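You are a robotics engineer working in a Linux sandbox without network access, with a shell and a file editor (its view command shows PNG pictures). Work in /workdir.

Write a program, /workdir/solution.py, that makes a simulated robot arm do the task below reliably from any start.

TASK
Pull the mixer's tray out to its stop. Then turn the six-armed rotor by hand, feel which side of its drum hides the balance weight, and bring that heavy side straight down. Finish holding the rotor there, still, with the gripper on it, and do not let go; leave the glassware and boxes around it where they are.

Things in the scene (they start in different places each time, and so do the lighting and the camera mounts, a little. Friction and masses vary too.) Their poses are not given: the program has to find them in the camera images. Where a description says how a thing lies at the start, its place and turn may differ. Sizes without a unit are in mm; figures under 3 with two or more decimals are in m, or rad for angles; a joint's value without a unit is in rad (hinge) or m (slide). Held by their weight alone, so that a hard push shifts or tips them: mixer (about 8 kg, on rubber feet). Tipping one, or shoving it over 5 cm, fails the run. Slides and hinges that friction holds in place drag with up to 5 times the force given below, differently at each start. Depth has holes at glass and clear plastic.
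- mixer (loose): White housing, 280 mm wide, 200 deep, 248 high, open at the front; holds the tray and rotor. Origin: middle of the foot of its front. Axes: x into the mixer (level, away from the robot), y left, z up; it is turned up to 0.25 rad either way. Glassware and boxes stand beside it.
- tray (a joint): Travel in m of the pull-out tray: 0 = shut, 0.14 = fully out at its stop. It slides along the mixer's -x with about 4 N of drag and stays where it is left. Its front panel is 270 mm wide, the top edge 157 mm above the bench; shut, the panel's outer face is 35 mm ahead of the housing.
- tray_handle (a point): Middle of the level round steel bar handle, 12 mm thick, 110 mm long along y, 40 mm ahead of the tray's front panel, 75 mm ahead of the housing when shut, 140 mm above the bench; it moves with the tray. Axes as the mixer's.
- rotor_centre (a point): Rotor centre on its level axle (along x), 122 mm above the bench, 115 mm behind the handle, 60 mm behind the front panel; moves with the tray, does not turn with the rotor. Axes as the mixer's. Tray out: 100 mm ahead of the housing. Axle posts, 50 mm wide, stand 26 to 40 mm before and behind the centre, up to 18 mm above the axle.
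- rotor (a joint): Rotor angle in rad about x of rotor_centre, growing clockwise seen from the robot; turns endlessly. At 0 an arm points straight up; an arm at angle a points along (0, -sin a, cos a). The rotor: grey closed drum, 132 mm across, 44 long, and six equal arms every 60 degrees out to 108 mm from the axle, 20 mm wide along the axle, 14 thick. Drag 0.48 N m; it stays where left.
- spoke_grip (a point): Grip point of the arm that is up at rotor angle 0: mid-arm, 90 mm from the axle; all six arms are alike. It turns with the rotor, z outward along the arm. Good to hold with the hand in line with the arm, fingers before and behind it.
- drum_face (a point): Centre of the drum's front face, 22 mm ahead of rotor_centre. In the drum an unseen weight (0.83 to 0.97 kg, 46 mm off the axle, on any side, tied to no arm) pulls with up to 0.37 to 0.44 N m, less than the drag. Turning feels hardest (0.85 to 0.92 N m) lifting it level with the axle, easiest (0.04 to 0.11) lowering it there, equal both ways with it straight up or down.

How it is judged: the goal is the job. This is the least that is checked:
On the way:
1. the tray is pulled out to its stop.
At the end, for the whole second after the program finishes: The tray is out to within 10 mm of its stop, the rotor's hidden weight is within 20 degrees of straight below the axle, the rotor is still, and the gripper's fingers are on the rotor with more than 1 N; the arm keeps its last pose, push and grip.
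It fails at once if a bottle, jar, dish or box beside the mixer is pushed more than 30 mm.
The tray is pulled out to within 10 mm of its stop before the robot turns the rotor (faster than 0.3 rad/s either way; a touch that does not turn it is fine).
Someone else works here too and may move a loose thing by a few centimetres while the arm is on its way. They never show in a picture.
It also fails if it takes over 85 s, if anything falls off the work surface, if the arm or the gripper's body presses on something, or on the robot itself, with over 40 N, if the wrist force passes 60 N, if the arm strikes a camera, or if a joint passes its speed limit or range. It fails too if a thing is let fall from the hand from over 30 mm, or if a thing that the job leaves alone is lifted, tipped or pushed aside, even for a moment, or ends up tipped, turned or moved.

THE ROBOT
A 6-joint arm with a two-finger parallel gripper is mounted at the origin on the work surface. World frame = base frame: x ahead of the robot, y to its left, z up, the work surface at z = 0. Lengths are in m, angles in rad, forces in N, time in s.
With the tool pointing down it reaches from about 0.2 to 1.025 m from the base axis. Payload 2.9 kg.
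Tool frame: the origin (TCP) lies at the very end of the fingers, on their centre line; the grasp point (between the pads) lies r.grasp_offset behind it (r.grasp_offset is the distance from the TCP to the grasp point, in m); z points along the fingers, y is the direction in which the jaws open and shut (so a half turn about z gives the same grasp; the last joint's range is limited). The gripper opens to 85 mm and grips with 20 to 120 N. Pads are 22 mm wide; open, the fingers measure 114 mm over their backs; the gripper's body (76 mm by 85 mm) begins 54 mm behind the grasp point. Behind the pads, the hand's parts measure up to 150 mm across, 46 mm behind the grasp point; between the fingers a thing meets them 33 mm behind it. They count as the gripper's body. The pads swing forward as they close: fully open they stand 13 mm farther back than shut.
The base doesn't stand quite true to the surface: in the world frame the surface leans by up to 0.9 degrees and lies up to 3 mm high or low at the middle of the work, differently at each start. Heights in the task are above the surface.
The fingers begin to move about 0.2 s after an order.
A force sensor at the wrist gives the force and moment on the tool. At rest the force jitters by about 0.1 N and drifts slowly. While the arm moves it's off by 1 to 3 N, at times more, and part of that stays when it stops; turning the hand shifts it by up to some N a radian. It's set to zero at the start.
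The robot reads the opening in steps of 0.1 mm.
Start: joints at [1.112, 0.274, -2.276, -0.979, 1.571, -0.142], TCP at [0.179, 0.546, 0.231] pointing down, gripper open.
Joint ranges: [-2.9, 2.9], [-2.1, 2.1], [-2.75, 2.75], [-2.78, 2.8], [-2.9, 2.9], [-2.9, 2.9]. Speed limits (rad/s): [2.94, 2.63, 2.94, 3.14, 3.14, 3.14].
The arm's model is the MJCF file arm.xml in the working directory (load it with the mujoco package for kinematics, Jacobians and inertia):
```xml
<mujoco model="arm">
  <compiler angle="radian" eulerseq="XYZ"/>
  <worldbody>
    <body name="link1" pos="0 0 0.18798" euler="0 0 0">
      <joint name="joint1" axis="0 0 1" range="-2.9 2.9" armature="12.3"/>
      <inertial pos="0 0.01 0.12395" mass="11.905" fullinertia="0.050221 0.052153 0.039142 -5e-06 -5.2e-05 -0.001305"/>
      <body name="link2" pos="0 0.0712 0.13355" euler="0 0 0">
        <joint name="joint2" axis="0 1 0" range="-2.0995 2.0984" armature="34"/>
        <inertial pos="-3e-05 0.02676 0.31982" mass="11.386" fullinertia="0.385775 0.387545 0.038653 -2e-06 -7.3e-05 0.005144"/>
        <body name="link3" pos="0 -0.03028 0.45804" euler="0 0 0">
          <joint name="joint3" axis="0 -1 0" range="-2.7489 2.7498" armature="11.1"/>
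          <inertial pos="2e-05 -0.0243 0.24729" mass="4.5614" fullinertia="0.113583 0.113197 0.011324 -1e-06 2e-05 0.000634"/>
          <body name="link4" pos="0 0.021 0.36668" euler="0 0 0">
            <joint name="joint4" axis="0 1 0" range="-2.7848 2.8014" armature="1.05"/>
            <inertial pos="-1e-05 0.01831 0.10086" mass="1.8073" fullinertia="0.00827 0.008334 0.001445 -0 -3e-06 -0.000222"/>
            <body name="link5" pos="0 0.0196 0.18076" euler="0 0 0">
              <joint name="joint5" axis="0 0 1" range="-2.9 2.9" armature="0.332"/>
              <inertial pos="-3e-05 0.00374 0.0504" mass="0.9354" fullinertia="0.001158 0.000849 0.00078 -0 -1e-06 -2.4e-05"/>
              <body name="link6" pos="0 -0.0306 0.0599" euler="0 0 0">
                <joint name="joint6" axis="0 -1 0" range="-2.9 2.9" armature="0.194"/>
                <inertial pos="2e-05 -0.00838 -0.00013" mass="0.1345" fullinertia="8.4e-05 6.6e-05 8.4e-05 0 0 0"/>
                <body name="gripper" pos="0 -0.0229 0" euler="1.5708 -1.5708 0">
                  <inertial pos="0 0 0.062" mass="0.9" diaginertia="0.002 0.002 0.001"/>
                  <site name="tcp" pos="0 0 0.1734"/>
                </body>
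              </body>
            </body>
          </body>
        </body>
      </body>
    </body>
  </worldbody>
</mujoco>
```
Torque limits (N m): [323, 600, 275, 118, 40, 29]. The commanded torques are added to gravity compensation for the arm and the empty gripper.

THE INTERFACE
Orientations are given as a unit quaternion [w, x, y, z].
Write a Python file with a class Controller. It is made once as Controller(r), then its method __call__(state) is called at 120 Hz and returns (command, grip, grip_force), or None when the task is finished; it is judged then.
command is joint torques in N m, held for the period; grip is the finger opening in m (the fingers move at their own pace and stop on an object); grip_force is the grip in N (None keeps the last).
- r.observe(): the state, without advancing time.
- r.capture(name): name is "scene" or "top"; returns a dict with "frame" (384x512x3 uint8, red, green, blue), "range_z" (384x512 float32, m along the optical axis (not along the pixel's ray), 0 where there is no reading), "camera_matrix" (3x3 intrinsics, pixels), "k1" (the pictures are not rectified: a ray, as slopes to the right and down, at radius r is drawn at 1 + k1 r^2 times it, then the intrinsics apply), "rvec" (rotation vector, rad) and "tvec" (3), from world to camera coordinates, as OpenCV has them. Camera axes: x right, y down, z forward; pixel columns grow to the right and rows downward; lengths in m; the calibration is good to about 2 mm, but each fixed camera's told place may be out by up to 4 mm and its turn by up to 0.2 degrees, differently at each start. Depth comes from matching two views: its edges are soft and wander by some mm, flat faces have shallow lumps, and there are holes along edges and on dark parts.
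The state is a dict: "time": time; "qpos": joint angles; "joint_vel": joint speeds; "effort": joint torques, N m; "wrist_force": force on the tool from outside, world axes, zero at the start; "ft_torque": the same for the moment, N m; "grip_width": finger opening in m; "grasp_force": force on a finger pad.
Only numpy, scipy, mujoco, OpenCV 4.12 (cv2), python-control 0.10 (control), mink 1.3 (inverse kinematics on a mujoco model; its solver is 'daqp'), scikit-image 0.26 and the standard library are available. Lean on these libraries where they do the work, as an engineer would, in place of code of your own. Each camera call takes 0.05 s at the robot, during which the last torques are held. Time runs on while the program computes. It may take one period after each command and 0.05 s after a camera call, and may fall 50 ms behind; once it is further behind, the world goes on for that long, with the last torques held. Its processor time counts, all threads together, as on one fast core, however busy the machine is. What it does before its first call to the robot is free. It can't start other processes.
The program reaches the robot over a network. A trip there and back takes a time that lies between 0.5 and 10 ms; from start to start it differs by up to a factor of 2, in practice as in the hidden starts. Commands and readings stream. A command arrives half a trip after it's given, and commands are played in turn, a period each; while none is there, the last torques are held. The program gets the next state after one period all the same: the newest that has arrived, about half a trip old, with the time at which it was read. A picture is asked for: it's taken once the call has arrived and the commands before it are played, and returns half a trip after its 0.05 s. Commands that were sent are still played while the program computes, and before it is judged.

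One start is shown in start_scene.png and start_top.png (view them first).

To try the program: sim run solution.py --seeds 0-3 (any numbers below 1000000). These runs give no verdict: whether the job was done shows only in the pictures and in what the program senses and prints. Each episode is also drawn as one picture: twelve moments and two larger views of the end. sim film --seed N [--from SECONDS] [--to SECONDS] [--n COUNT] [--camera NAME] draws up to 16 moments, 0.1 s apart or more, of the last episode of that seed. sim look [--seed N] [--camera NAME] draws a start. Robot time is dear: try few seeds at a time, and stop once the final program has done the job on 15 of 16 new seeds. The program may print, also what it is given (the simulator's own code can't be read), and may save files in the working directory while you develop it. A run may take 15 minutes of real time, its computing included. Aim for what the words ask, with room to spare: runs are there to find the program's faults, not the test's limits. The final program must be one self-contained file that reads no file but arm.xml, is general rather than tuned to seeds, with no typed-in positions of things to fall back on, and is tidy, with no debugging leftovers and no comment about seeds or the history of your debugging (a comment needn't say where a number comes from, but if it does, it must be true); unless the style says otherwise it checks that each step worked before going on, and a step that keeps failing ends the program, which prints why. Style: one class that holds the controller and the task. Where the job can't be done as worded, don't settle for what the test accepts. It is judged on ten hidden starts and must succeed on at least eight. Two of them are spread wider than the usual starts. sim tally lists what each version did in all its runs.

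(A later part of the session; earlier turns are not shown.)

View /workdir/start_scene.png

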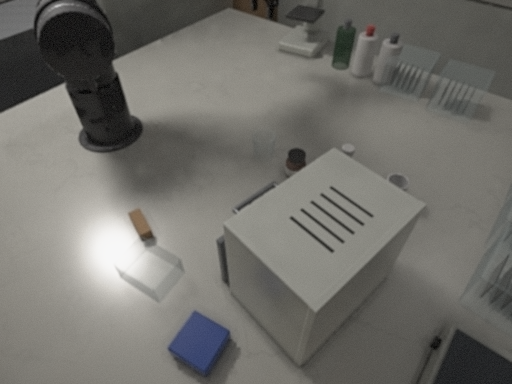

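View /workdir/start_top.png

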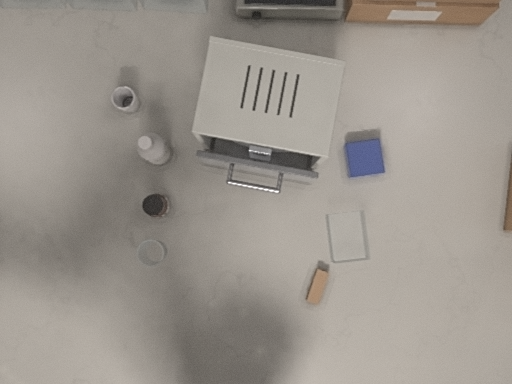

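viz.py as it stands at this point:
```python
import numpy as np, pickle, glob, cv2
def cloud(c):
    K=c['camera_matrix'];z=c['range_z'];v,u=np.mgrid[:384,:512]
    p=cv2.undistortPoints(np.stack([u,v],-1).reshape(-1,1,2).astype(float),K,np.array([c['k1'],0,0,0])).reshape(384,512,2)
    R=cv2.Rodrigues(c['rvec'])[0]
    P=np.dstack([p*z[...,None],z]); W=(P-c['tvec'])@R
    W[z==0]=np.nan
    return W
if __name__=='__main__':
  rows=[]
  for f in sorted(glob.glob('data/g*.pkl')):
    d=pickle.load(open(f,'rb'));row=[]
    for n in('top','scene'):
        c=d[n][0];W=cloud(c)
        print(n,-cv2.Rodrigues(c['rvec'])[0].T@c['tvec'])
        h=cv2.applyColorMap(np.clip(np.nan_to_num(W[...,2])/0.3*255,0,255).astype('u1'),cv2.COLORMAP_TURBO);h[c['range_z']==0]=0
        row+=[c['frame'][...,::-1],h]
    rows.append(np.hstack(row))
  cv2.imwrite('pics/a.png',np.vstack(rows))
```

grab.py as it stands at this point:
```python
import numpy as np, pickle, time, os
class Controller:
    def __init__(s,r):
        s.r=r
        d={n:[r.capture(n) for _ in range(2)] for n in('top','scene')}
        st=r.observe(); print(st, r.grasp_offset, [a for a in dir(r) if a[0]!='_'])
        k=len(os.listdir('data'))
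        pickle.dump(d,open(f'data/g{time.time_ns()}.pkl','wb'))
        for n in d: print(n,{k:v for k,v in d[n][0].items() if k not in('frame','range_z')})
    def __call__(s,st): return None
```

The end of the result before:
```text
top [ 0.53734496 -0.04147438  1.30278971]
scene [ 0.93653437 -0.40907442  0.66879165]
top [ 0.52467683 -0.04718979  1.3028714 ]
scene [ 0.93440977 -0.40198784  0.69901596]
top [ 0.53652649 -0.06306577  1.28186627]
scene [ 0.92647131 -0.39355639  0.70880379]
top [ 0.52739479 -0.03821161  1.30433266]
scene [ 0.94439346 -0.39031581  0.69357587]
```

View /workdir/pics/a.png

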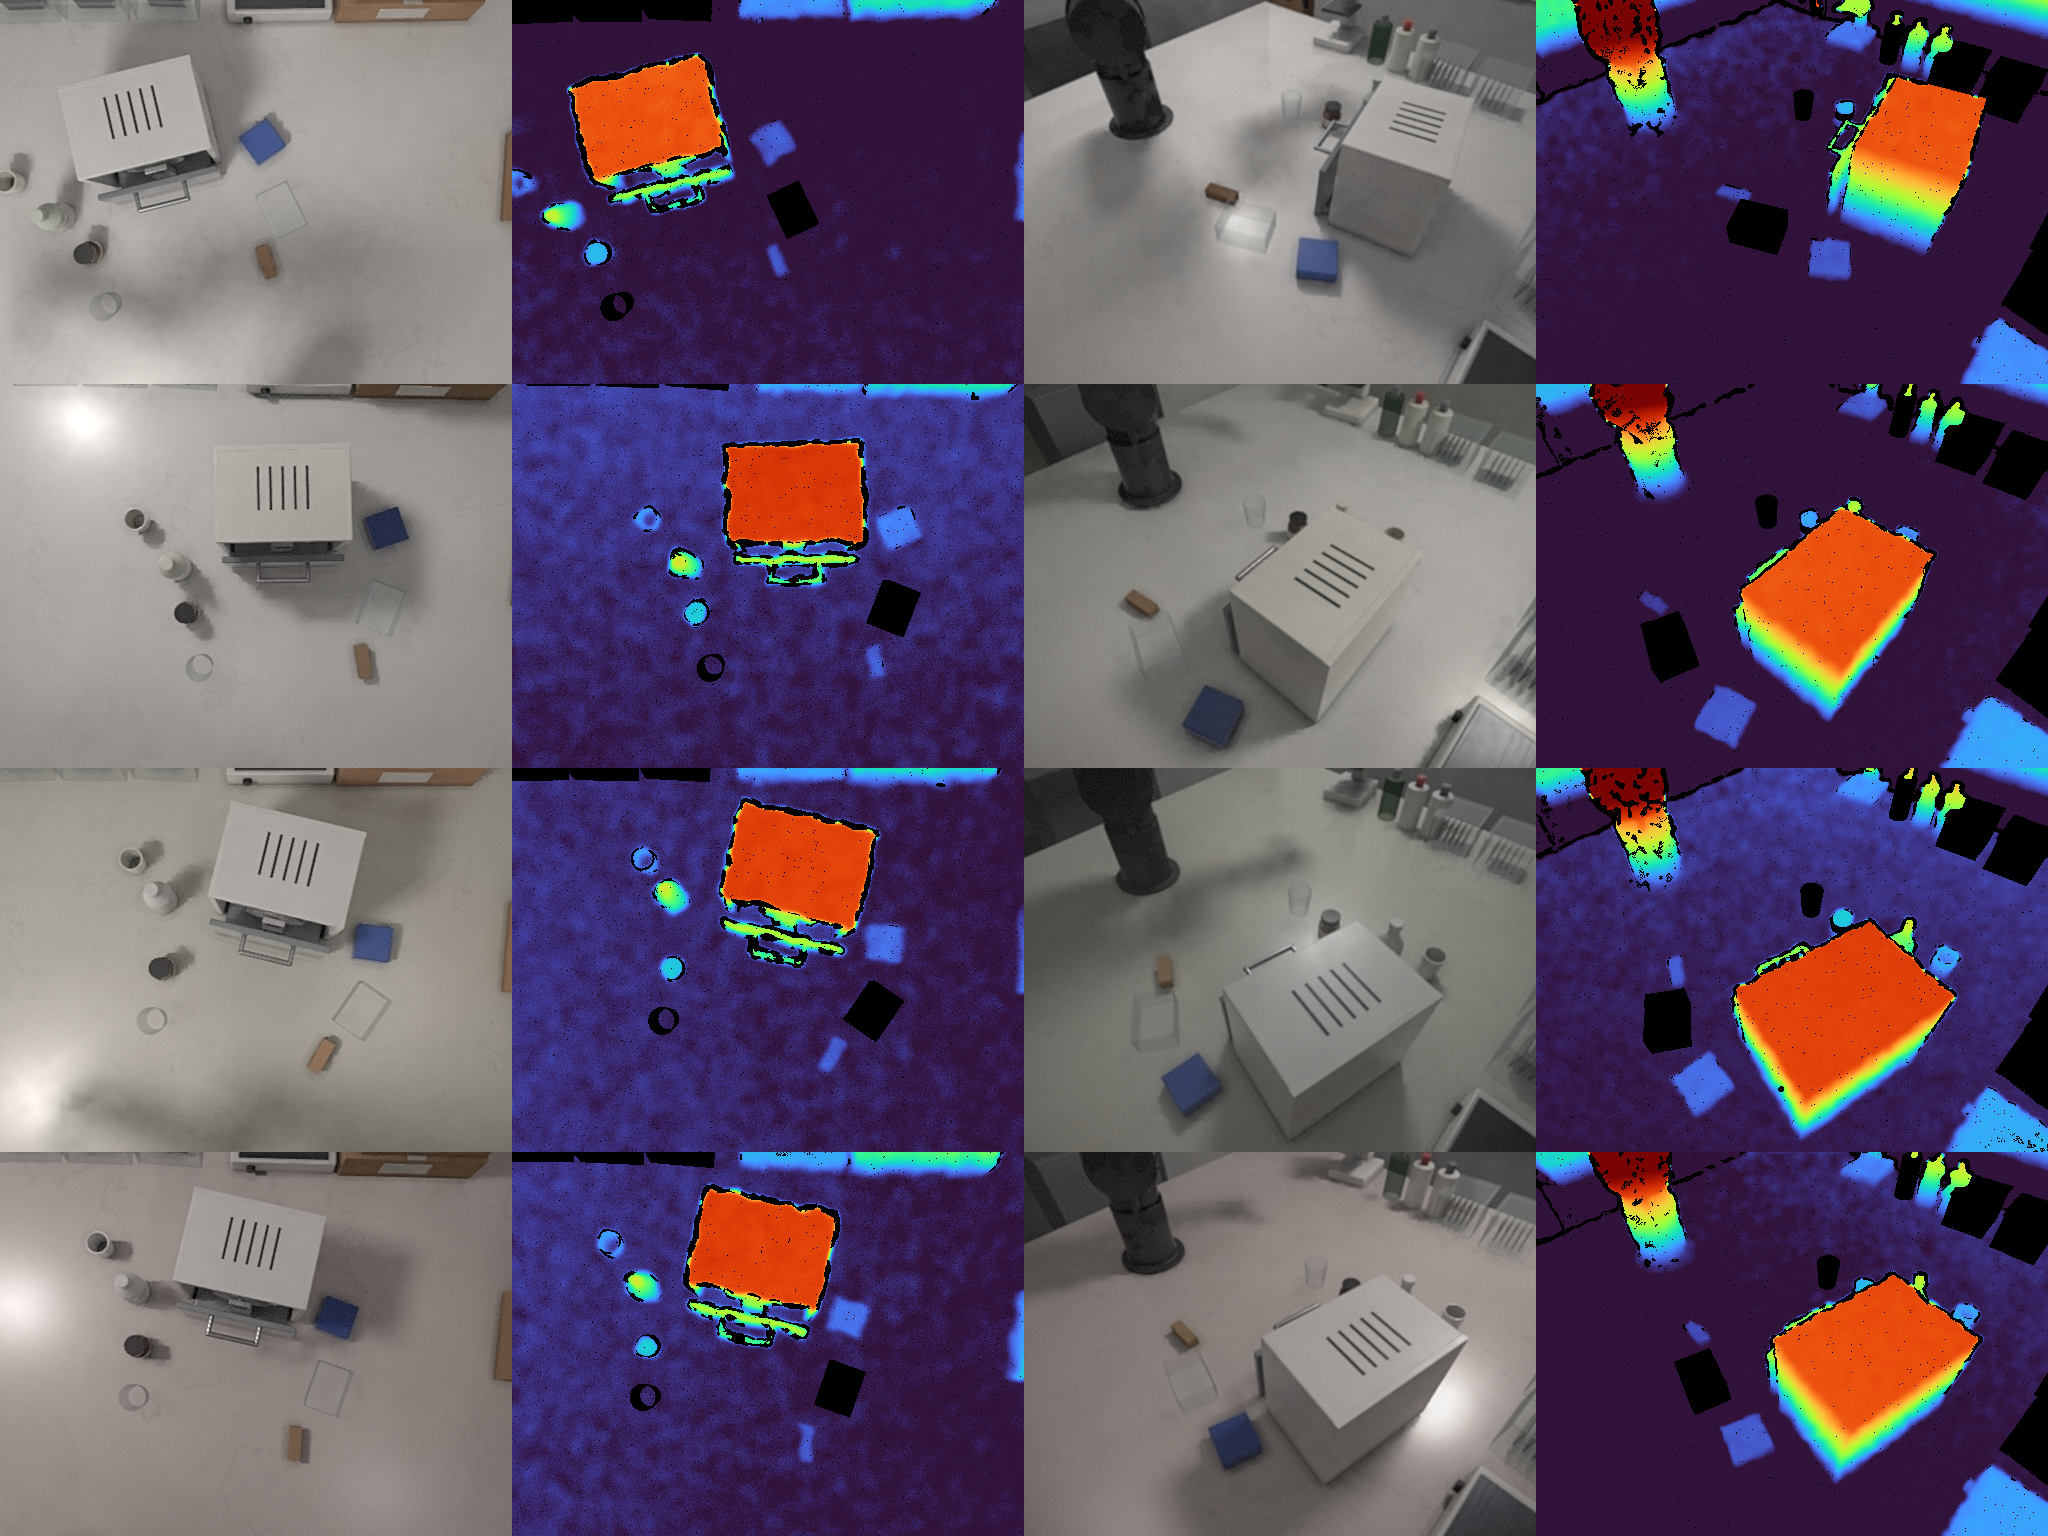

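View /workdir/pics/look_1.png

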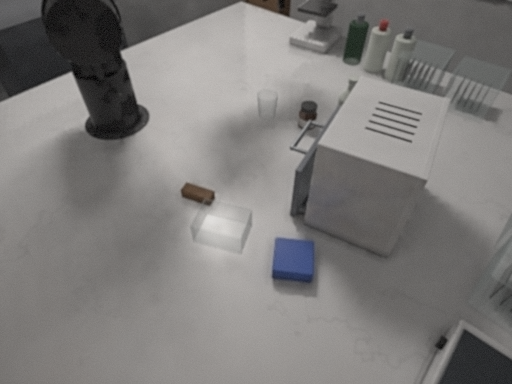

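```bash
cd /workdir; cat > p1.py <<'E'
import numpy as np, pickle, glob, cv2, time
from viz import cloud
from scipy.optimize import least_squares
def plane(W):
    P=W[::4,::4].reshape(-1,3);P=P[np.isfinite(P[:,2])]
    P=P[(abs(P[:,2])<.025)&(P[:,0]>.2)&(P[:,0]<.9)&(abs(P[:,1])<.45)]
    A=np.c_[P[:,:2],np.ones(len(P))];k=np.ones(len(P),bool)
    for t in(.008,.004,.003):
        c=np.linalg.lstsq(A[k],P[k,2],rcond=None)[0];k=abs(A@c-P[:,2])<t
    return c,np.std((A@c-P[:,2])[k])
rows=[]
for f in sorted(glob.glob('data/g*.pkl')):
    d=pickle.load(open(f,'rb'));row=[]
    for n in('top','scene'):
      for i in range(2):
        c=d[n][i];W=cloud(c);pl,s=plane(W)
        h=W[...,2]-W[...,:2]@pl[:2]-pl[2]
        m=(abs(h-.248)<.012)&(W[...,0]>.3)&(W[...,0]<1.1)
        m=cv2.morphologyEx(m.astype('u1'),cv2.MORPH_OPEN,np.ones((3,3)))
        k,l,st,_=cv2.connectedComponentsWithStats(m);m=l==1+st[1:,4].argmax()
        r=cv2.minAreaRect((W[m][:,:2]*1000).astype('f4'))
        print(n,np.round(pl[:2],4),round(pl@[.55,0,1],4),round(s,4),'lid h',np.median(h[m]).round(4),np.round(np.r_[r[0],r[1],r[2]],1))
      # rectify
      g=np.mgrid[-200:200:.8,-200:200:.8];X=r[0][0]-g[0];Y=r[0][1]-g[1]
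      if n=='top': X0,Y0=X,Y
      P=np.dstack([X0,Y0,0*X0])/1000;P[...,2]=P[...,:2]@pl[:2]+pl[2]+.248
      uv=cv2.projectPoints(P.reshape(-1,3),c['rvec'],c['tvec'],c['camera_matrix'],np.array([c['k1'],0,0,0]))[0].reshape(500,500,2).astype('f4')
      im=cv2.remap(c['frame'][...,::-1],uv,None,cv2.INTER_CUBIC)
      hh=cv2.applyColorMap(np.clip((np.nan_to_num(h)-.2)/0.07*255,0,255).astype('u1'),cv2.COLORMAP_TURBO);hh[c['range_z']==0]=0
      row+=[im,cv2.addWeighted(im,.6,cv2.remap(hh,uv,None,cv2.INTER_NEAREST),.4,0)]
    rows.append(np.hstack(row))
cv2.imwrite('pics/a.png',np.vstack(rows[:3]))
E
python p1.py
cat > k.py <<'E'
import mujoco,mink,numpy as np,time
from scipy.spatial.transform import Rotation as Ro
m=mujoco.MjModel.from_xml_path('arm.xml');c=mink.Configuration(m)
q0=np.array([1.112, 0.274, -2.276, -0.979, 1.571, -0.142]);c.update(q0)
print(c.get_transform_frame_to_world('tcp','site').as_matrix().round(3))
t=mink.FrameTask('tcp','site',1,1)
def ik(p,R):
    t.set_target(mink.SE3.from_rotation_and_translation(mink.SO3.from_matrix(R),np.array(p)))
    t0=time.time()
    for i in range(100): c.integrate_inplace(mink.solve_ik(c,[t],1,'daqp',damping=1e-2),1)
    print(np.round(p,2),c.q.round(2),np.abs(t.compute_error(c)).max().round(4),c.data.xpos[3:7].round(2).tolist(),round((time.time()-t0)*10,2))
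for s in(1,-1):
  D=np.array([[0,s,0],[s,0,0],[0,0,-1.]]).T
  for y in(-.25,.25):
    c.update(q0)
    for x in(.6,.35): ik([x,y,.14],Ro.from_euler('y',-.5).as_matrix()@D)
    for a in(-.7,0,.7):
        R=Ro.from_euler('x',a).as_matrix();ik(np.array([.55,y,.122])+R@[0,0,.072],R@D)
E
python k.py
```

View /workdir/pics/a.png

```text
top [-0.0138  0.0037] -0.0022 0.0016 lid h 0.2478 [751.8 217.6 198.7 278.6  12.2]
top [-0.014   0.0041] -0.002 0.0016 lid h 0.2478 [750.4 217.5 196.6 279.6  12.4]
scene [-0.0105  0.0005] -0.0024 0.0014 lid h 0.2482 [750.3 217.3 200.1 298.6  13.3]
scene [-0.0112  0.0007] -0.0023 0.0015 lid h 0.2483 [750.3 217.8 199.8 299.4  13.2]
top [0.0169 0.0012] 0.0099 0.0017 lid h 0.2451 [ 7.407e+02 -6.700e+01  1.931e+02  2.714e+02  4.000e-01]
top [0.0167 0.0002] 0.0099 0.0016 lid h 0.2452 [739.7 -66.3 193.7 273.3   1.6]
scene [0.0162 0.0025] -0.0072 0.0015 lid h 0.2487 [736.8 -61.1 206.4 291.7   2.9]
scene [0.0164 0.0026] -0.007 0.0015 lid h 0.2484 [735.9 -59.6 207.5 292.7   2.6]
top [0.0001 0.01  ] 0.0072 0.0016 lid h 0.2469 [ 783.6 -103.5  275.4  196.4   75.8]
top [0.0005 0.0096] 0.0073 0.0016 lid h 0.2469 [ 783.1 -104.5  271.2  198.4   75.4]
scene [-0.0029  0.01  ] 0.0074 0.0015 lid h 0.2477 [ 777.3 -106.7  287.2  206.7   76.1]
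scene [-0.0032  0.0104] 0.0074 0.0015 lid h 0.2478 [ 777.1 -107.5  287.8  205.8   75.6]
top [0.0066 0.0102] 0.0062 0.0016 lid h 0.2467 [787.5 -24.3 270.4 198.9  80.1]
top [0.0067 0.0104] 0.006 0.0016 lid h 0.2468 [785.  -26.1 270.6 195.2  79. ]
scene [0.0038 0.0138] -0.0023 0.0014 lid h 0.2481 [779.6 -20.2 290.8 208.1  78.5]
scene [0.0036 0.0136] -0.0023 0.0014 lid h 0.2482 [780.1 -20.2 291.2 207.8  78. ]
[[ 0.312  0.95  -0.     0.179]
 [ 0.95  -0.312 -0.     0.546]
 [-0.    -0.    -1.     0.231]
 [ 0.     0.     0.     1.   ]]
[ 0.6  -0.25  0.14] [-0.62  0.9  -2.33 -2.08  1.85 -2.13] 0.0 [[0.32, -0.17, 0.61], [0.3, -0.14, 0.24], [0.45, -0.22, 0.31], [0.51, -0.25, 0.31]] 0.35
[ 0.35 -0.25  0.14] [-0.98  1.15 -2.75 -2.62  1.98 -2.49] 0.0458 [[0.27, -0.32, 0.51], [0.14, -0.1, 0.24], [0.26, -0.24, 0.3], [0.3, -0.28, 0.29]] 0.27
[ 0.55 -0.2   0.18] [-0.25  0.71 -2.4  -1.75  0.9  -1.9 ] 0.0 [[0.3, -0.04, 0.67], [0.32, -0.02, 0.3], [0.49, -0.04, 0.34], [0.55, -0.08, 0.33]] 0.34
[ 0.55 -0.25  0.19] [-0.56  0.41 -2.23 -1.07  1.57 -2.13] 0.0 [[0.18, -0.06, 0.74], [0.34, -0.14, 0.42], [0.5, -0.22, 0.42], [0.55, -0.25, 0.39]] 0.4
[ 0.55 -0.3   0.18] [-0.79  0.51 -1.8  -0.2   2.04 -2.5 ] 0.0 [[0.19, -0.13, 0.72], [0.39, -0.31, 0.47], [0.51, -0.41, 0.38], [0.55, -0.42, 0.33]] 0.45
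[0.6  0.25 0.14] [ 0.32  0.94 -2.31 -2.15  1.42 -1.29] 0.0 [[0.34, 0.16, 0.59], [0.29, 0.16, 0.23], [0.44, 0.23, 0.31], [0.51, 0.25, 0.31]] 0.37
[0.35 0.25 0.14] [ 0.59  1.19 -2.75 -2.78  1.3  -1.04] 0.0296 [[0.33, 0.27, 0.49], [0.1, 0.14, 0.24], [0.23, 0.25, 0.31], [0.29, 0.28, 0.31]] 0.31
[0.55 0.3  0.18] [ 0.56  0.53 -1.86 -0.4   0.99 -0.88] 0.0 [[0.17, 0.16, 0.72], [0.37, 0.31, 0.45], [0.5, 0.41, 0.38], [0.55, 0.42, 0.33]] 0.28
[0.55 0.25 0.19] [ 0.29  0.41 -2.23 -1.07  1.57 -1.28] 0.0 [[0.16, 0.09, 0.74], [0.33, 0.16, 0.42], [0.49, 0.23, 0.42], [0.55, 0.25, 0.39]] 0.28
[0.55 0.2  0.18] [-0.04  0.52 -2.41 -1.32  2.27 -1.63] 0.0 [[0.23, 0.03, 0.72], [0.31, 0.05, 0.36], [0.49, 0.06, 0.35], [0.55, 0.08, 0.33]] 0.28
[ 0.6  -0.25  0.14] [-0.62  0.9  -2.33 -2.08  1.85  1.01] 0.0 [[0.32, -0.17, 0.61], [0.3, -0.14, 0.24], [0.45, -0.22, 0.31], [0.51, -0.25, 0.31]] 0.25
[ 0.35 -0.25  0.14] [-0.98  1.15 -2.75 -2.62  1.98  0.66] 0.0458 [[0.27, -0.32, 0.51], [0.14, -0.1, 0.24], [0.26, -0.24, 0.3], [0.3, -0.28, 0.29]] 0.29
[ 0.55 -0.2   0.18] [-0.25  0.71 -2.4  -1.75  0.9   1.25] 0.0 [[0.3, -0.04, 0.67], [0.32, -0.02, 0.3], [0.49, -0.04, 0.34], [0.55, -0.08, 0.33]] 0.3
[ 0.55 -0.25  0.19] [-0.56  0.41 -2.23 -1.07  1.57  1.01] 0.0 [[0.18, -0.06, 0.74], [0.34, -0.14, 0.42], [0.5, -0.22, 0.42], [0.55, -0.25, 0.39]] 0.34
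[ 0.55 -0.3   0.18] [-0.79  0.51 -1.8  -0.2   2.04  0.65] 0.0 [[0.19, -0.13, 0.72], [0.39, -0.31, 0.47], [0.51, -0.41, 0.38], [0.55, -0.42, 0.33]] 0.3
[0.6  0.25 0.14] [ 0.32  0.94 -2.31 -2.15  1.42  1.86] 0.0 [[0.34, 0.16, 0.59], [0.29, 0.16, 0.23], [0.44, 0.23, 0.31], [0.51, 0.25, 0.31]] 0.31
[0.35 0.25 0.14] [ 0.59  1.19 -2.75 -2.78  1.3   2.1 ] 0.0296 [[0.33, 0.27, 0.49], [0.1, 0.14, 0.24], [0.23, 0.25, 0.31], [0.29, 0.28, 0.31]] 0.41
[0.55 0.3  0.18] [ 0.56  0.53 -1.86 -0.4   0.99  2.26] 0.0 [[0.17, 0.16, 0.72], [0.37, 0.31, 0.45], [0.5, 0.41, 0.38], [0.55, 0.42, 0.33]] 0.34
[0.55 0.25 0.19] [ 0.29  0.41 -2.23 -1.07  1.57  1.86] 0.0 [[0.16, 0.09, 0.74], [0.33, 0.16, 0.42], [0.49, 0.23, 0.42], [0.55, 0.25, 0.39]] 0.31
[0.55 0.2  0.18] [-0.04  0.52 -2.41 -1.32  2.27  1.51] 0.0 [[0.23, 0.03, 0.72], [0.31, 0.05, 0.36], [0.49, 0.06, 0.35], [0.55, 0.08, 0.33]] 0.36
```

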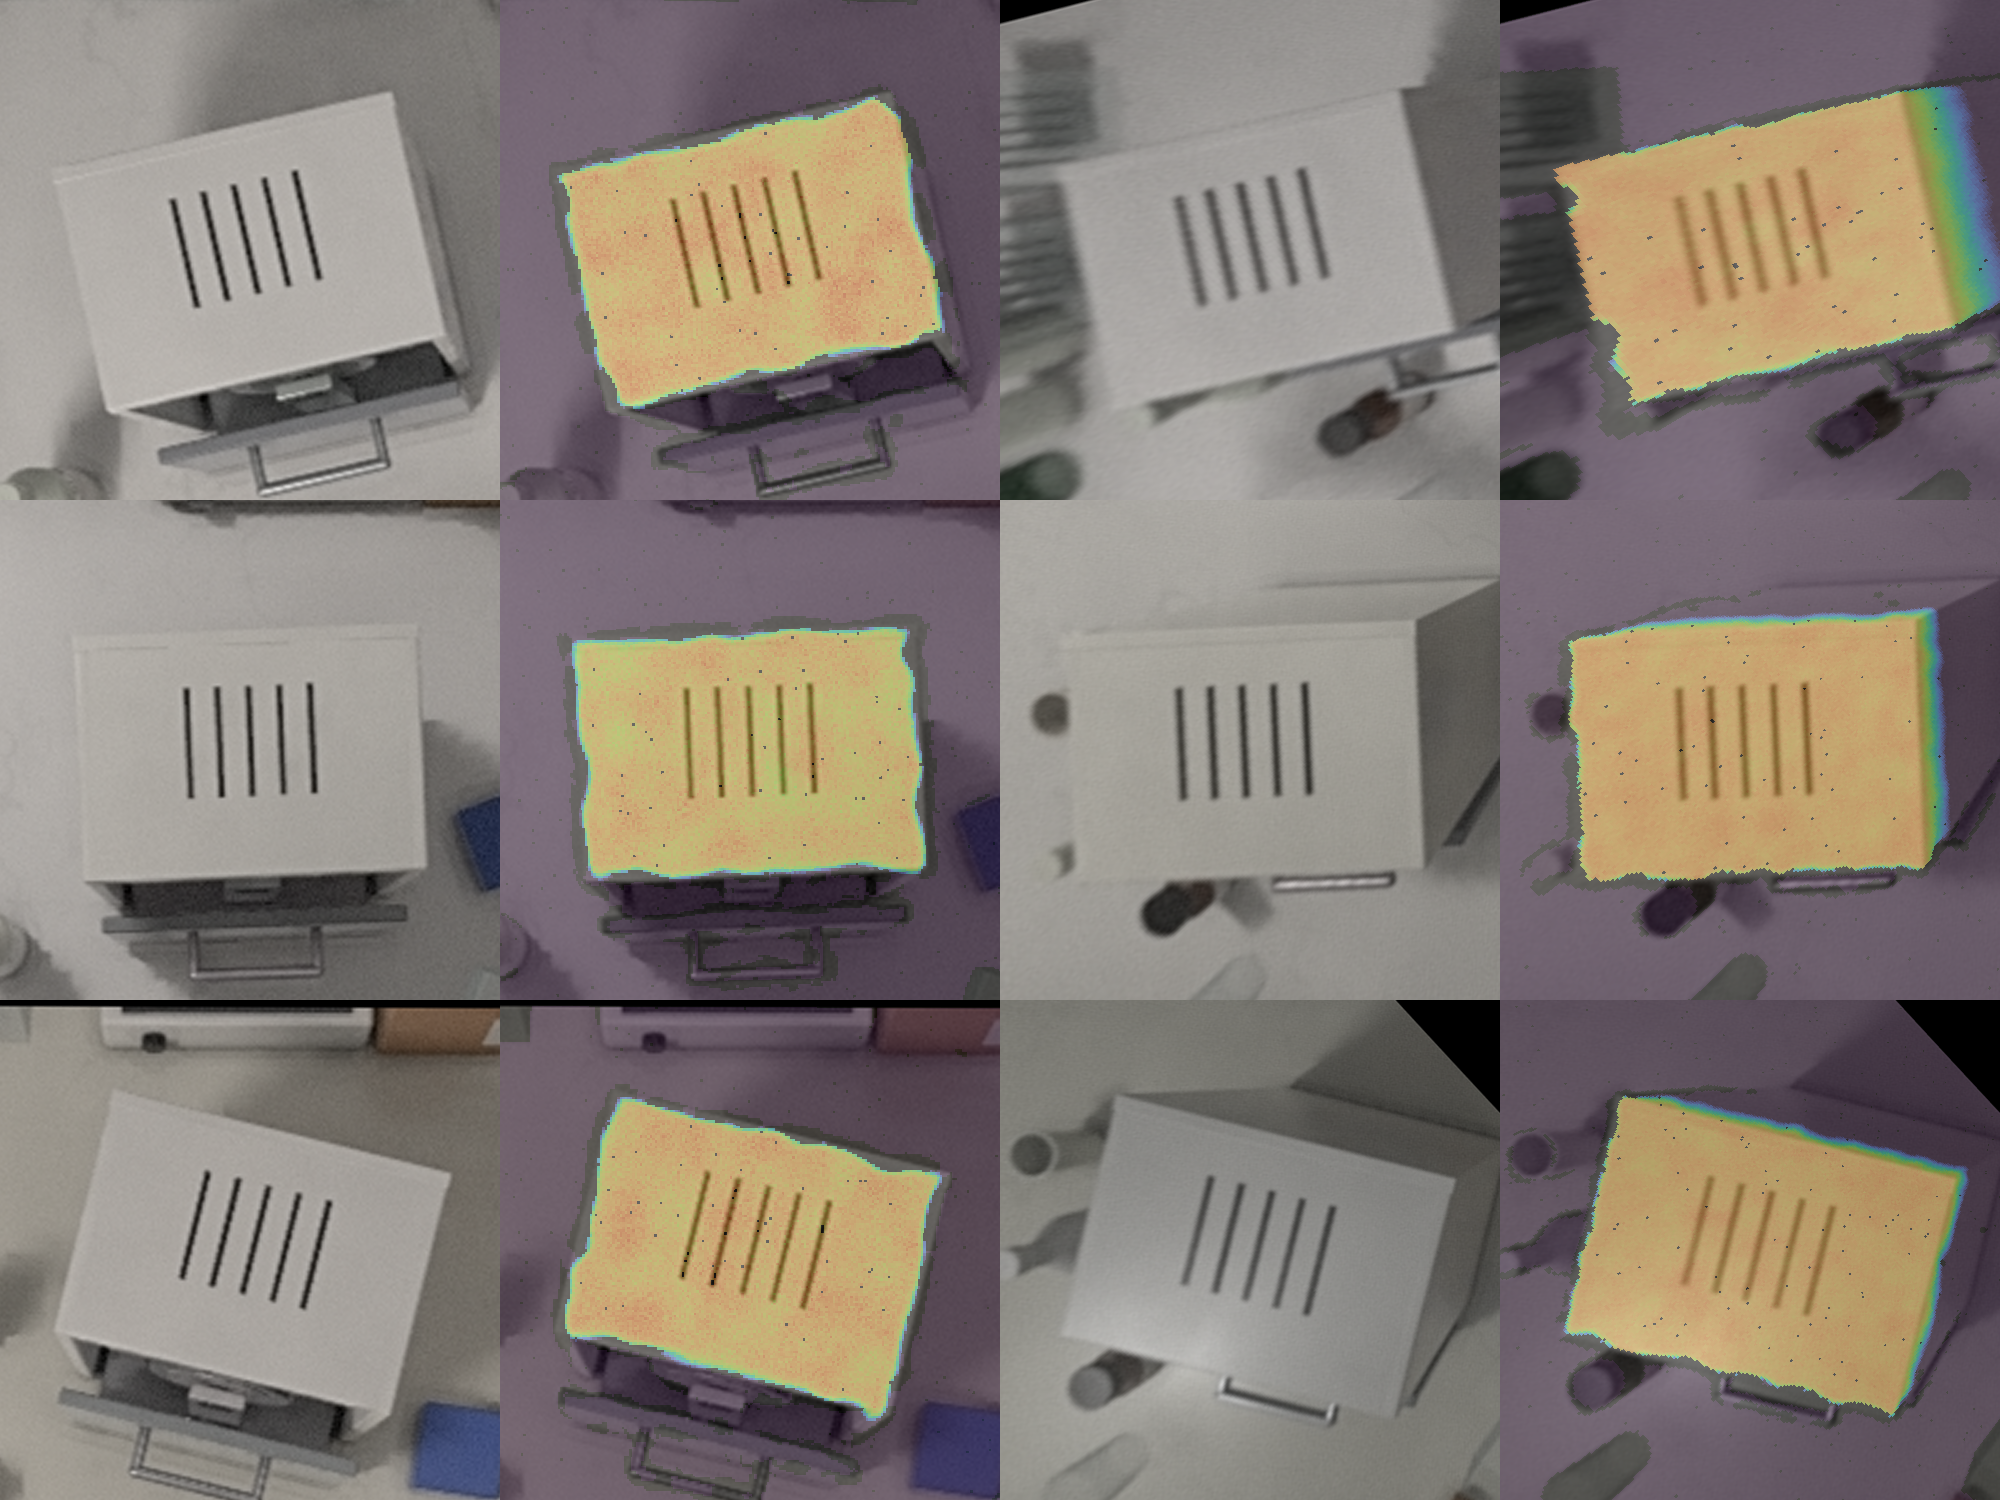

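```bash
cd /workdir; sed -i '/print/d; s/for n in d:.*//' grab.py; sim run grab.py --seeds 4-11 | grep -c ran; cat > p2.py <<'E'
import numpy as np, pickle, glob, cv2, time
from viz import cloud
from scipy.spatial.transform import Rotation as Ro
def plane(W):
    P=W[::4,::4].reshape(-1,3);P=P[np.isfinite(P[:,2])]
    P=P[(abs(P[:,2])<.03)&(P[:,0]>.2)&(P[:,0]<.9)&(abs(P[:,1])<.45)]
    A=np.c_[P[:,:2],np.ones(len(P))];k=np.ones(len(P),bool)
    for t in(.008,.004,.003):
        c=np.linalg.lstsq(A[k],P[k,2],rcond=None)[0];k=abs(A@c-P[:,2])<t
    return c
def proj(c,P): return cv2.projectPoints(P.reshape(-1,3),c['rvec'],c['tvec'],c['camera_matrix'],np.array([c['k1'],0,0,0]))[0].reshape(*P.shape[:-1],2).astype('f4')
def frame(n,yaw):
    y=np.cross(n,[np.cos(yaw),np.sin(yaw),0]);y/=np.linalg.norm(y);return np.c_[np.cross(y,n),y,n]
gy,gx=np.meshgrid(np.arange(-80,81.),np.arange(-70,71.))
T=((abs(gx)<=45)&(abs(gy)<53)&(abs((gy+12.5)%25-12.5)<=2)).astype('f4');T=cv2.GaussianBlur(1-T,(0,0),1.5)
acc={};ims=[]
for f in sorted(glob.glob('data/g*.pkl')):
    d=pickle.load(open(f,'rb'))
    W=cloud(d['top'][0]);pl=plane(W);p2=plane(cloud(d['scene'][0]))
    h=W[...,2]-W[...,:2]@pl[:2]-pl[2]
    m=cv2.morphologyEx((abs(h-.248)<.012).astype('u1'),cv2.MORPH_OPEN,np.ones((3,3)))
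    k,l,st,_=cv2.connectedComponentsWithStats(m);m=l==1+st[1:,4].argmax()
    r=cv2.minAreaRect((W[m][:,:2]*1000).astype('f4'));yaw=np.radians((r[2]+45)%90-45)
    n=np.r_[-(pl[:2]+p2[:2])/2,1];n/=np.linalg.norm(n);R=frame(n,yaw)
    c0=np.r_[np.array(r[0])/1000,np.median(W[m][:,2])]+R@[.01,0,0]
    rays=[];ys=[]
    for nm in('top','scene'):
        c=d[nm][0];G=np.dstack(np.meshgrid(np.arange(-110,111.),np.arange(-120,121.),indexing='ij'))/1000
        im=cv2.remap(cv2.cvtColor(c['frame'],cv2.COLOR_RGB2GRAY),proj(c,c0+G@R[:,:2].T),None,cv2.INTER_LINEAR).astype('f4')
        s=cv2.matchTemplate(im,T,cv2.TM_CCOEFF_NORMED);_,mx,_,loc=cv2.minMaxLoc(s)
        cc,w=cv2.findTransformECC(T,im,np.array([[1,0,loc[0]],[0,1,loc[1]]],'f4'),cv2.MOTION_EUCLIDEAN,(3,30,1e-4),None,1)
        u=w@[80,70,1];p=c0+R@[(u[1]-110)/1000,(u[0]-120)/1000,0];o=-cv2.Rodrigues(c['rvec'])[0].T@c['tvec']
        rays.append((o,(p-o)/np.linalg.norm(p-o)));ys.append(yaw-np.arctan2(w[1,0],w[0,0]));print(f'  {nm} {mx:.2f} {cc:.2f} {np.degrees(ys[-1]):.2f}',end='')
    A=[np.eye(3)-np.outer(v,v) for o,v in rays];p=np.linalg.solve(sum(A),sum(a@o for a,(o,v) in zip(A,rays)))
    R=frame(n,np.mean(ys));print('  front',(p-R@[.11,0,.248]).round(4),'miss',(np.linalg.norm(A[0]@(p-rays[0][0]))*2000).round(1),'zdepth',(c0[2]-p[2]).round(4))
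    c=d['top'][0];o,v=rays[0];p=o+v*((p-o)@n)/(v@n)
    for z,key in((0,'lid'),(-.108,'h')):
        G=np.dstack(np.meshgrid(np.arange(110,-220,-.5),np.arange(160,-160,-.5),indexing='ij'))/1000
        im=cv2.remap(c['frame'],proj(c,p+z*n+G@R[:,:2].T),None,cv2.INTER_CUBIC)
        acc.setdefault(key,[]).append(im)
        if key=='h': im=im.copy();im[590,::4]=(0,0,255);im[::4,320]=(0,0,255);ims.append(im[440:,120:520])
L=np.mean(acc['lid'],0).mean(2)
px=L[:,200:440].mean(1);py=L[150:300].mean(0)
for nm,pp,o in(('x',px,110),('y',py,160)):
    from scipy.signal import find_peaks
    g=abs(np.gradient(pp));print(nm,[o-.5*i for i in find_peaks(g,height=.8)[0]])
cv2.imwrite('pics/a.png',np.vstack([np.hstack(ims[i:i+4]) for i in(0,4,8)]))
E
python p2.py
```

View /workdir/pics/a.png

```text
8
  top 0.98 0.99 12.90  scene 0.91 0.92 12.92  front [ 0.6498  0.198  -0.007 ] miss 0.7 zdepth 0.0039
  top 0.91 0.98 2.39  scene 0.90 0.94 2.39  front [ 0.6437 -0.0706  0.0012] miss 0.2 zdepth 0.0072
  top 0.99 0.99 -13.92  scene 0.88 0.89 -14.09  front [ 0.6828 -0.081   0.0063] miss 4.6 zdepth -0.0008
  top 0.93 0.99 -11.69  scene 0.90 0.96 -11.85  front [ 0.6873 -0.0025  0.0047] miss 5.0 zdepth 0.0012
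  top 0.97 0.99 -7.75  scene 0.92 0.95 -8.22  front [0.5992 0.1738 0.0049] miss 2.6 zdepth -0.0007
  top 0.97 0.99 -12.23  scene 0.94 0.96 -11.93  front [ 0.7373 -0.0309  0.0049] miss 2.6 zdepth -0.0076
  top 0.98 0.99 -6.34
Traceback (most recent call last):
  File "/workdir/p2.py", line 31, in <module>
    cc,w=cv2.findTransformECC(T,im,np.array([[1,0,loc[0]],[0,1,loc[1]]],'f4'),cv2.MOTION_EUCLIDEAN,(3,30,1e-4),None,1)
         ~~~~~~~~~~~~~~~~~~~~^^^^^^^^^^^^^^^^^^^^^^^^^^^^^^^^^^^^^^^^^^^^^^^^^^^^^^^^^^^^^^^^^^^^^^^^^^^^^^^^^^^^^^^^^
cv2.error: OpenCV(4.12.0) /io/opencv/modules/video/src/ecc.cpp:589: error: (-7:Iterations do not converge) The algorithm stopped before its convergence. The correlation is going to be minimized. Images may be uncorrelated or non-overlapped in function 'findTransformECC'
```

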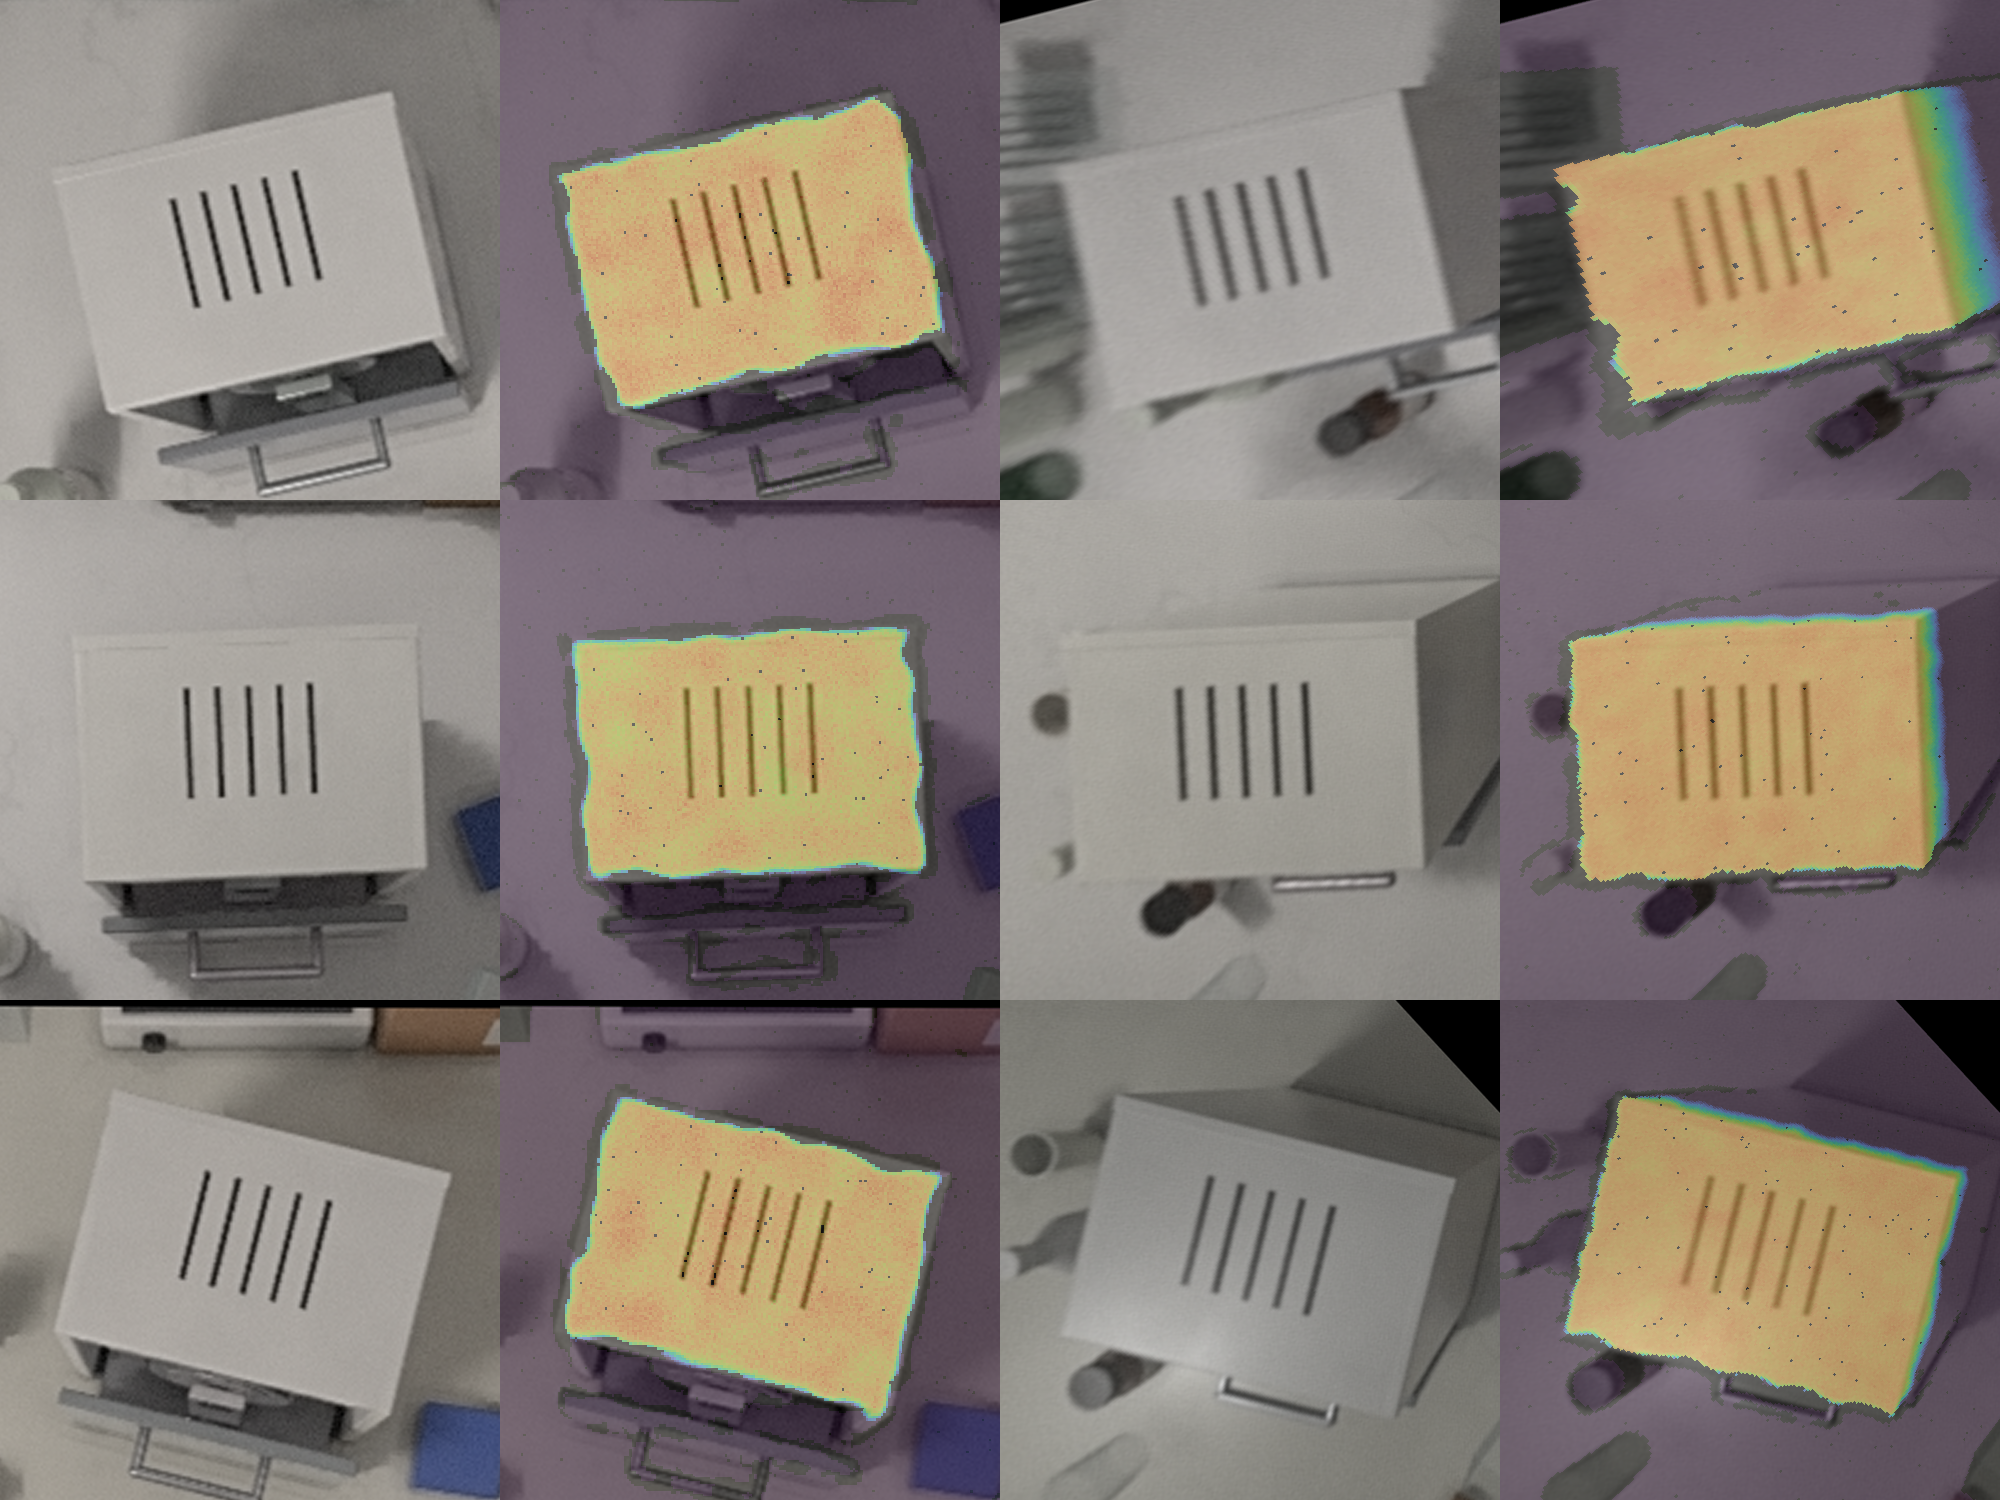

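```bash
cd /workdir; python - <<'E'
import re
s=open('p2.py').read()
s=s.replace("        cc,w=cv2.findT","        dbg.append(im.astype('u1'))\n        try: cc,w=cv2.findT").replace("None,1)\n        u=","None,1)\n        except cv2.error: cc=0;print('FAIL',mx)\n        u=").replace("acc={}","dbg=[];acc={}")
s+="\ncv2.imwrite('pics/b.png',np.vstack([np.hstack(dbg[i:i+6]) for i in(0,6,12,18)]))"
s+="\ncv2.imwrite('pics/c.png',np.vstack([np.hstack([pickle.load(open(f,'rb'))['scene'][0]['frame'][...,::-1] for f in sorted(glob.glob('data/g*.pkl'))[i:i+4]]) for i in(4,8)]))"
open('p2.py','w').write(s)
E
python p2.py
```

View /workdir/pics/c.png

View /workdir/pics/a.png

```text
  top 0.98 0.99 12.90  scene 0.91 0.92 12.92  front [ 0.6498  0.198  -0.007 ] miss 0.7 zdepth 0.0039
  top 0.91 0.98 2.39  scene 0.90 0.94 2.39  front [ 0.6437 -0.0706  0.0012] miss 0.2 zdepth 0.0072
  top 0.99 0.99 -13.92  scene 0.88 0.89 -14.09  front [ 0.6828 -0.081   0.0063] miss 4.6 zdepth -0.0008
  top 0.93 0.99 -11.69  scene 0.90 0.96 -11.85  front [ 0.6873 -0.0025  0.0047] miss 5.0 zdepth 0.0012
  top 0.97 0.99 -7.75  scene 0.92 0.95 -8.22  front [0.5992 0.1738 0.0049] miss 2.6 zdepth -0.0007
  top 0.97 0.99 -12.23  scene 0.94 0.96 -11.93  front [ 0.7373 -0.0309  0.0049] miss 2.6 zdepth -0.0076
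  top 0.98 0.99 -6.34FAIL 0.648235023021698
  scene 0.65 0.00 -6.34  front [ 0.6927 -0.0101 -0.0038] miss 0.0 zdepth 0.0
  top 0.98 0.99 -3.46  scene 0.96 0.97 -3.46  front [0.6572 0.0562 0.0039] miss 2.9 zdepth -0.0002
  top 0.99 0.99 8.16  scene 0.93 0.94 8.11  front [ 0.6025  0.0866 -0.0038] miss 2.1 zdepth 0.0045
  top 0.99 0.99 -13.44  scene 0.99 0.99 -13.42  front [ 0.5563 -0.073  -0.0048] miss 0.2 zdepth 0.0012
  top 0.98 0.99 -10.21  scene 0.96 0.96 -10.06  front [ 0.6924 -0.098   0.0034] miss 3.8 zdepth -0.0018
  top 0.97 0.99 7.85  scene 0.76 0.76 7.95  front [ 0.7161 -0.0209  0.003 ] miss 3.4 zdepth 0.0019
x [np.float64(89.5), np.float64(45.0), np.float64(-44.5), np.float64(-106.0), np.float64(-110.5), np.float64(-131.0), np.float64(-143.0), np.float64(-149.5), np.float64(-162.0), np.float64(-178.5), np.float64(-183.0), np.float64(-188.5), np.float64(-194.5), np.float64(-199.5), np.float64(-204.5), np.float64(-209.5)]
y [np.float64(139.0), np.float64(57.0), np.float64(52.0), np.float64(48.0), np.float64(43.0), np.float64(32.0), np.float64(27.0), np.float64(23.0), np.float64(18.0), np.float64(7.0), np.float64(2.0), np.float64(-2.0), np.float64(-7.0), np.float64(-18.5), np.float64(-23.0), np.float64(-27.0), np.float64(-32.0), np.float64(-43.0), np.float64(-48.0), np.float64(-52.0), np.float64(-57.0), np.float64(-138.5)]
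```

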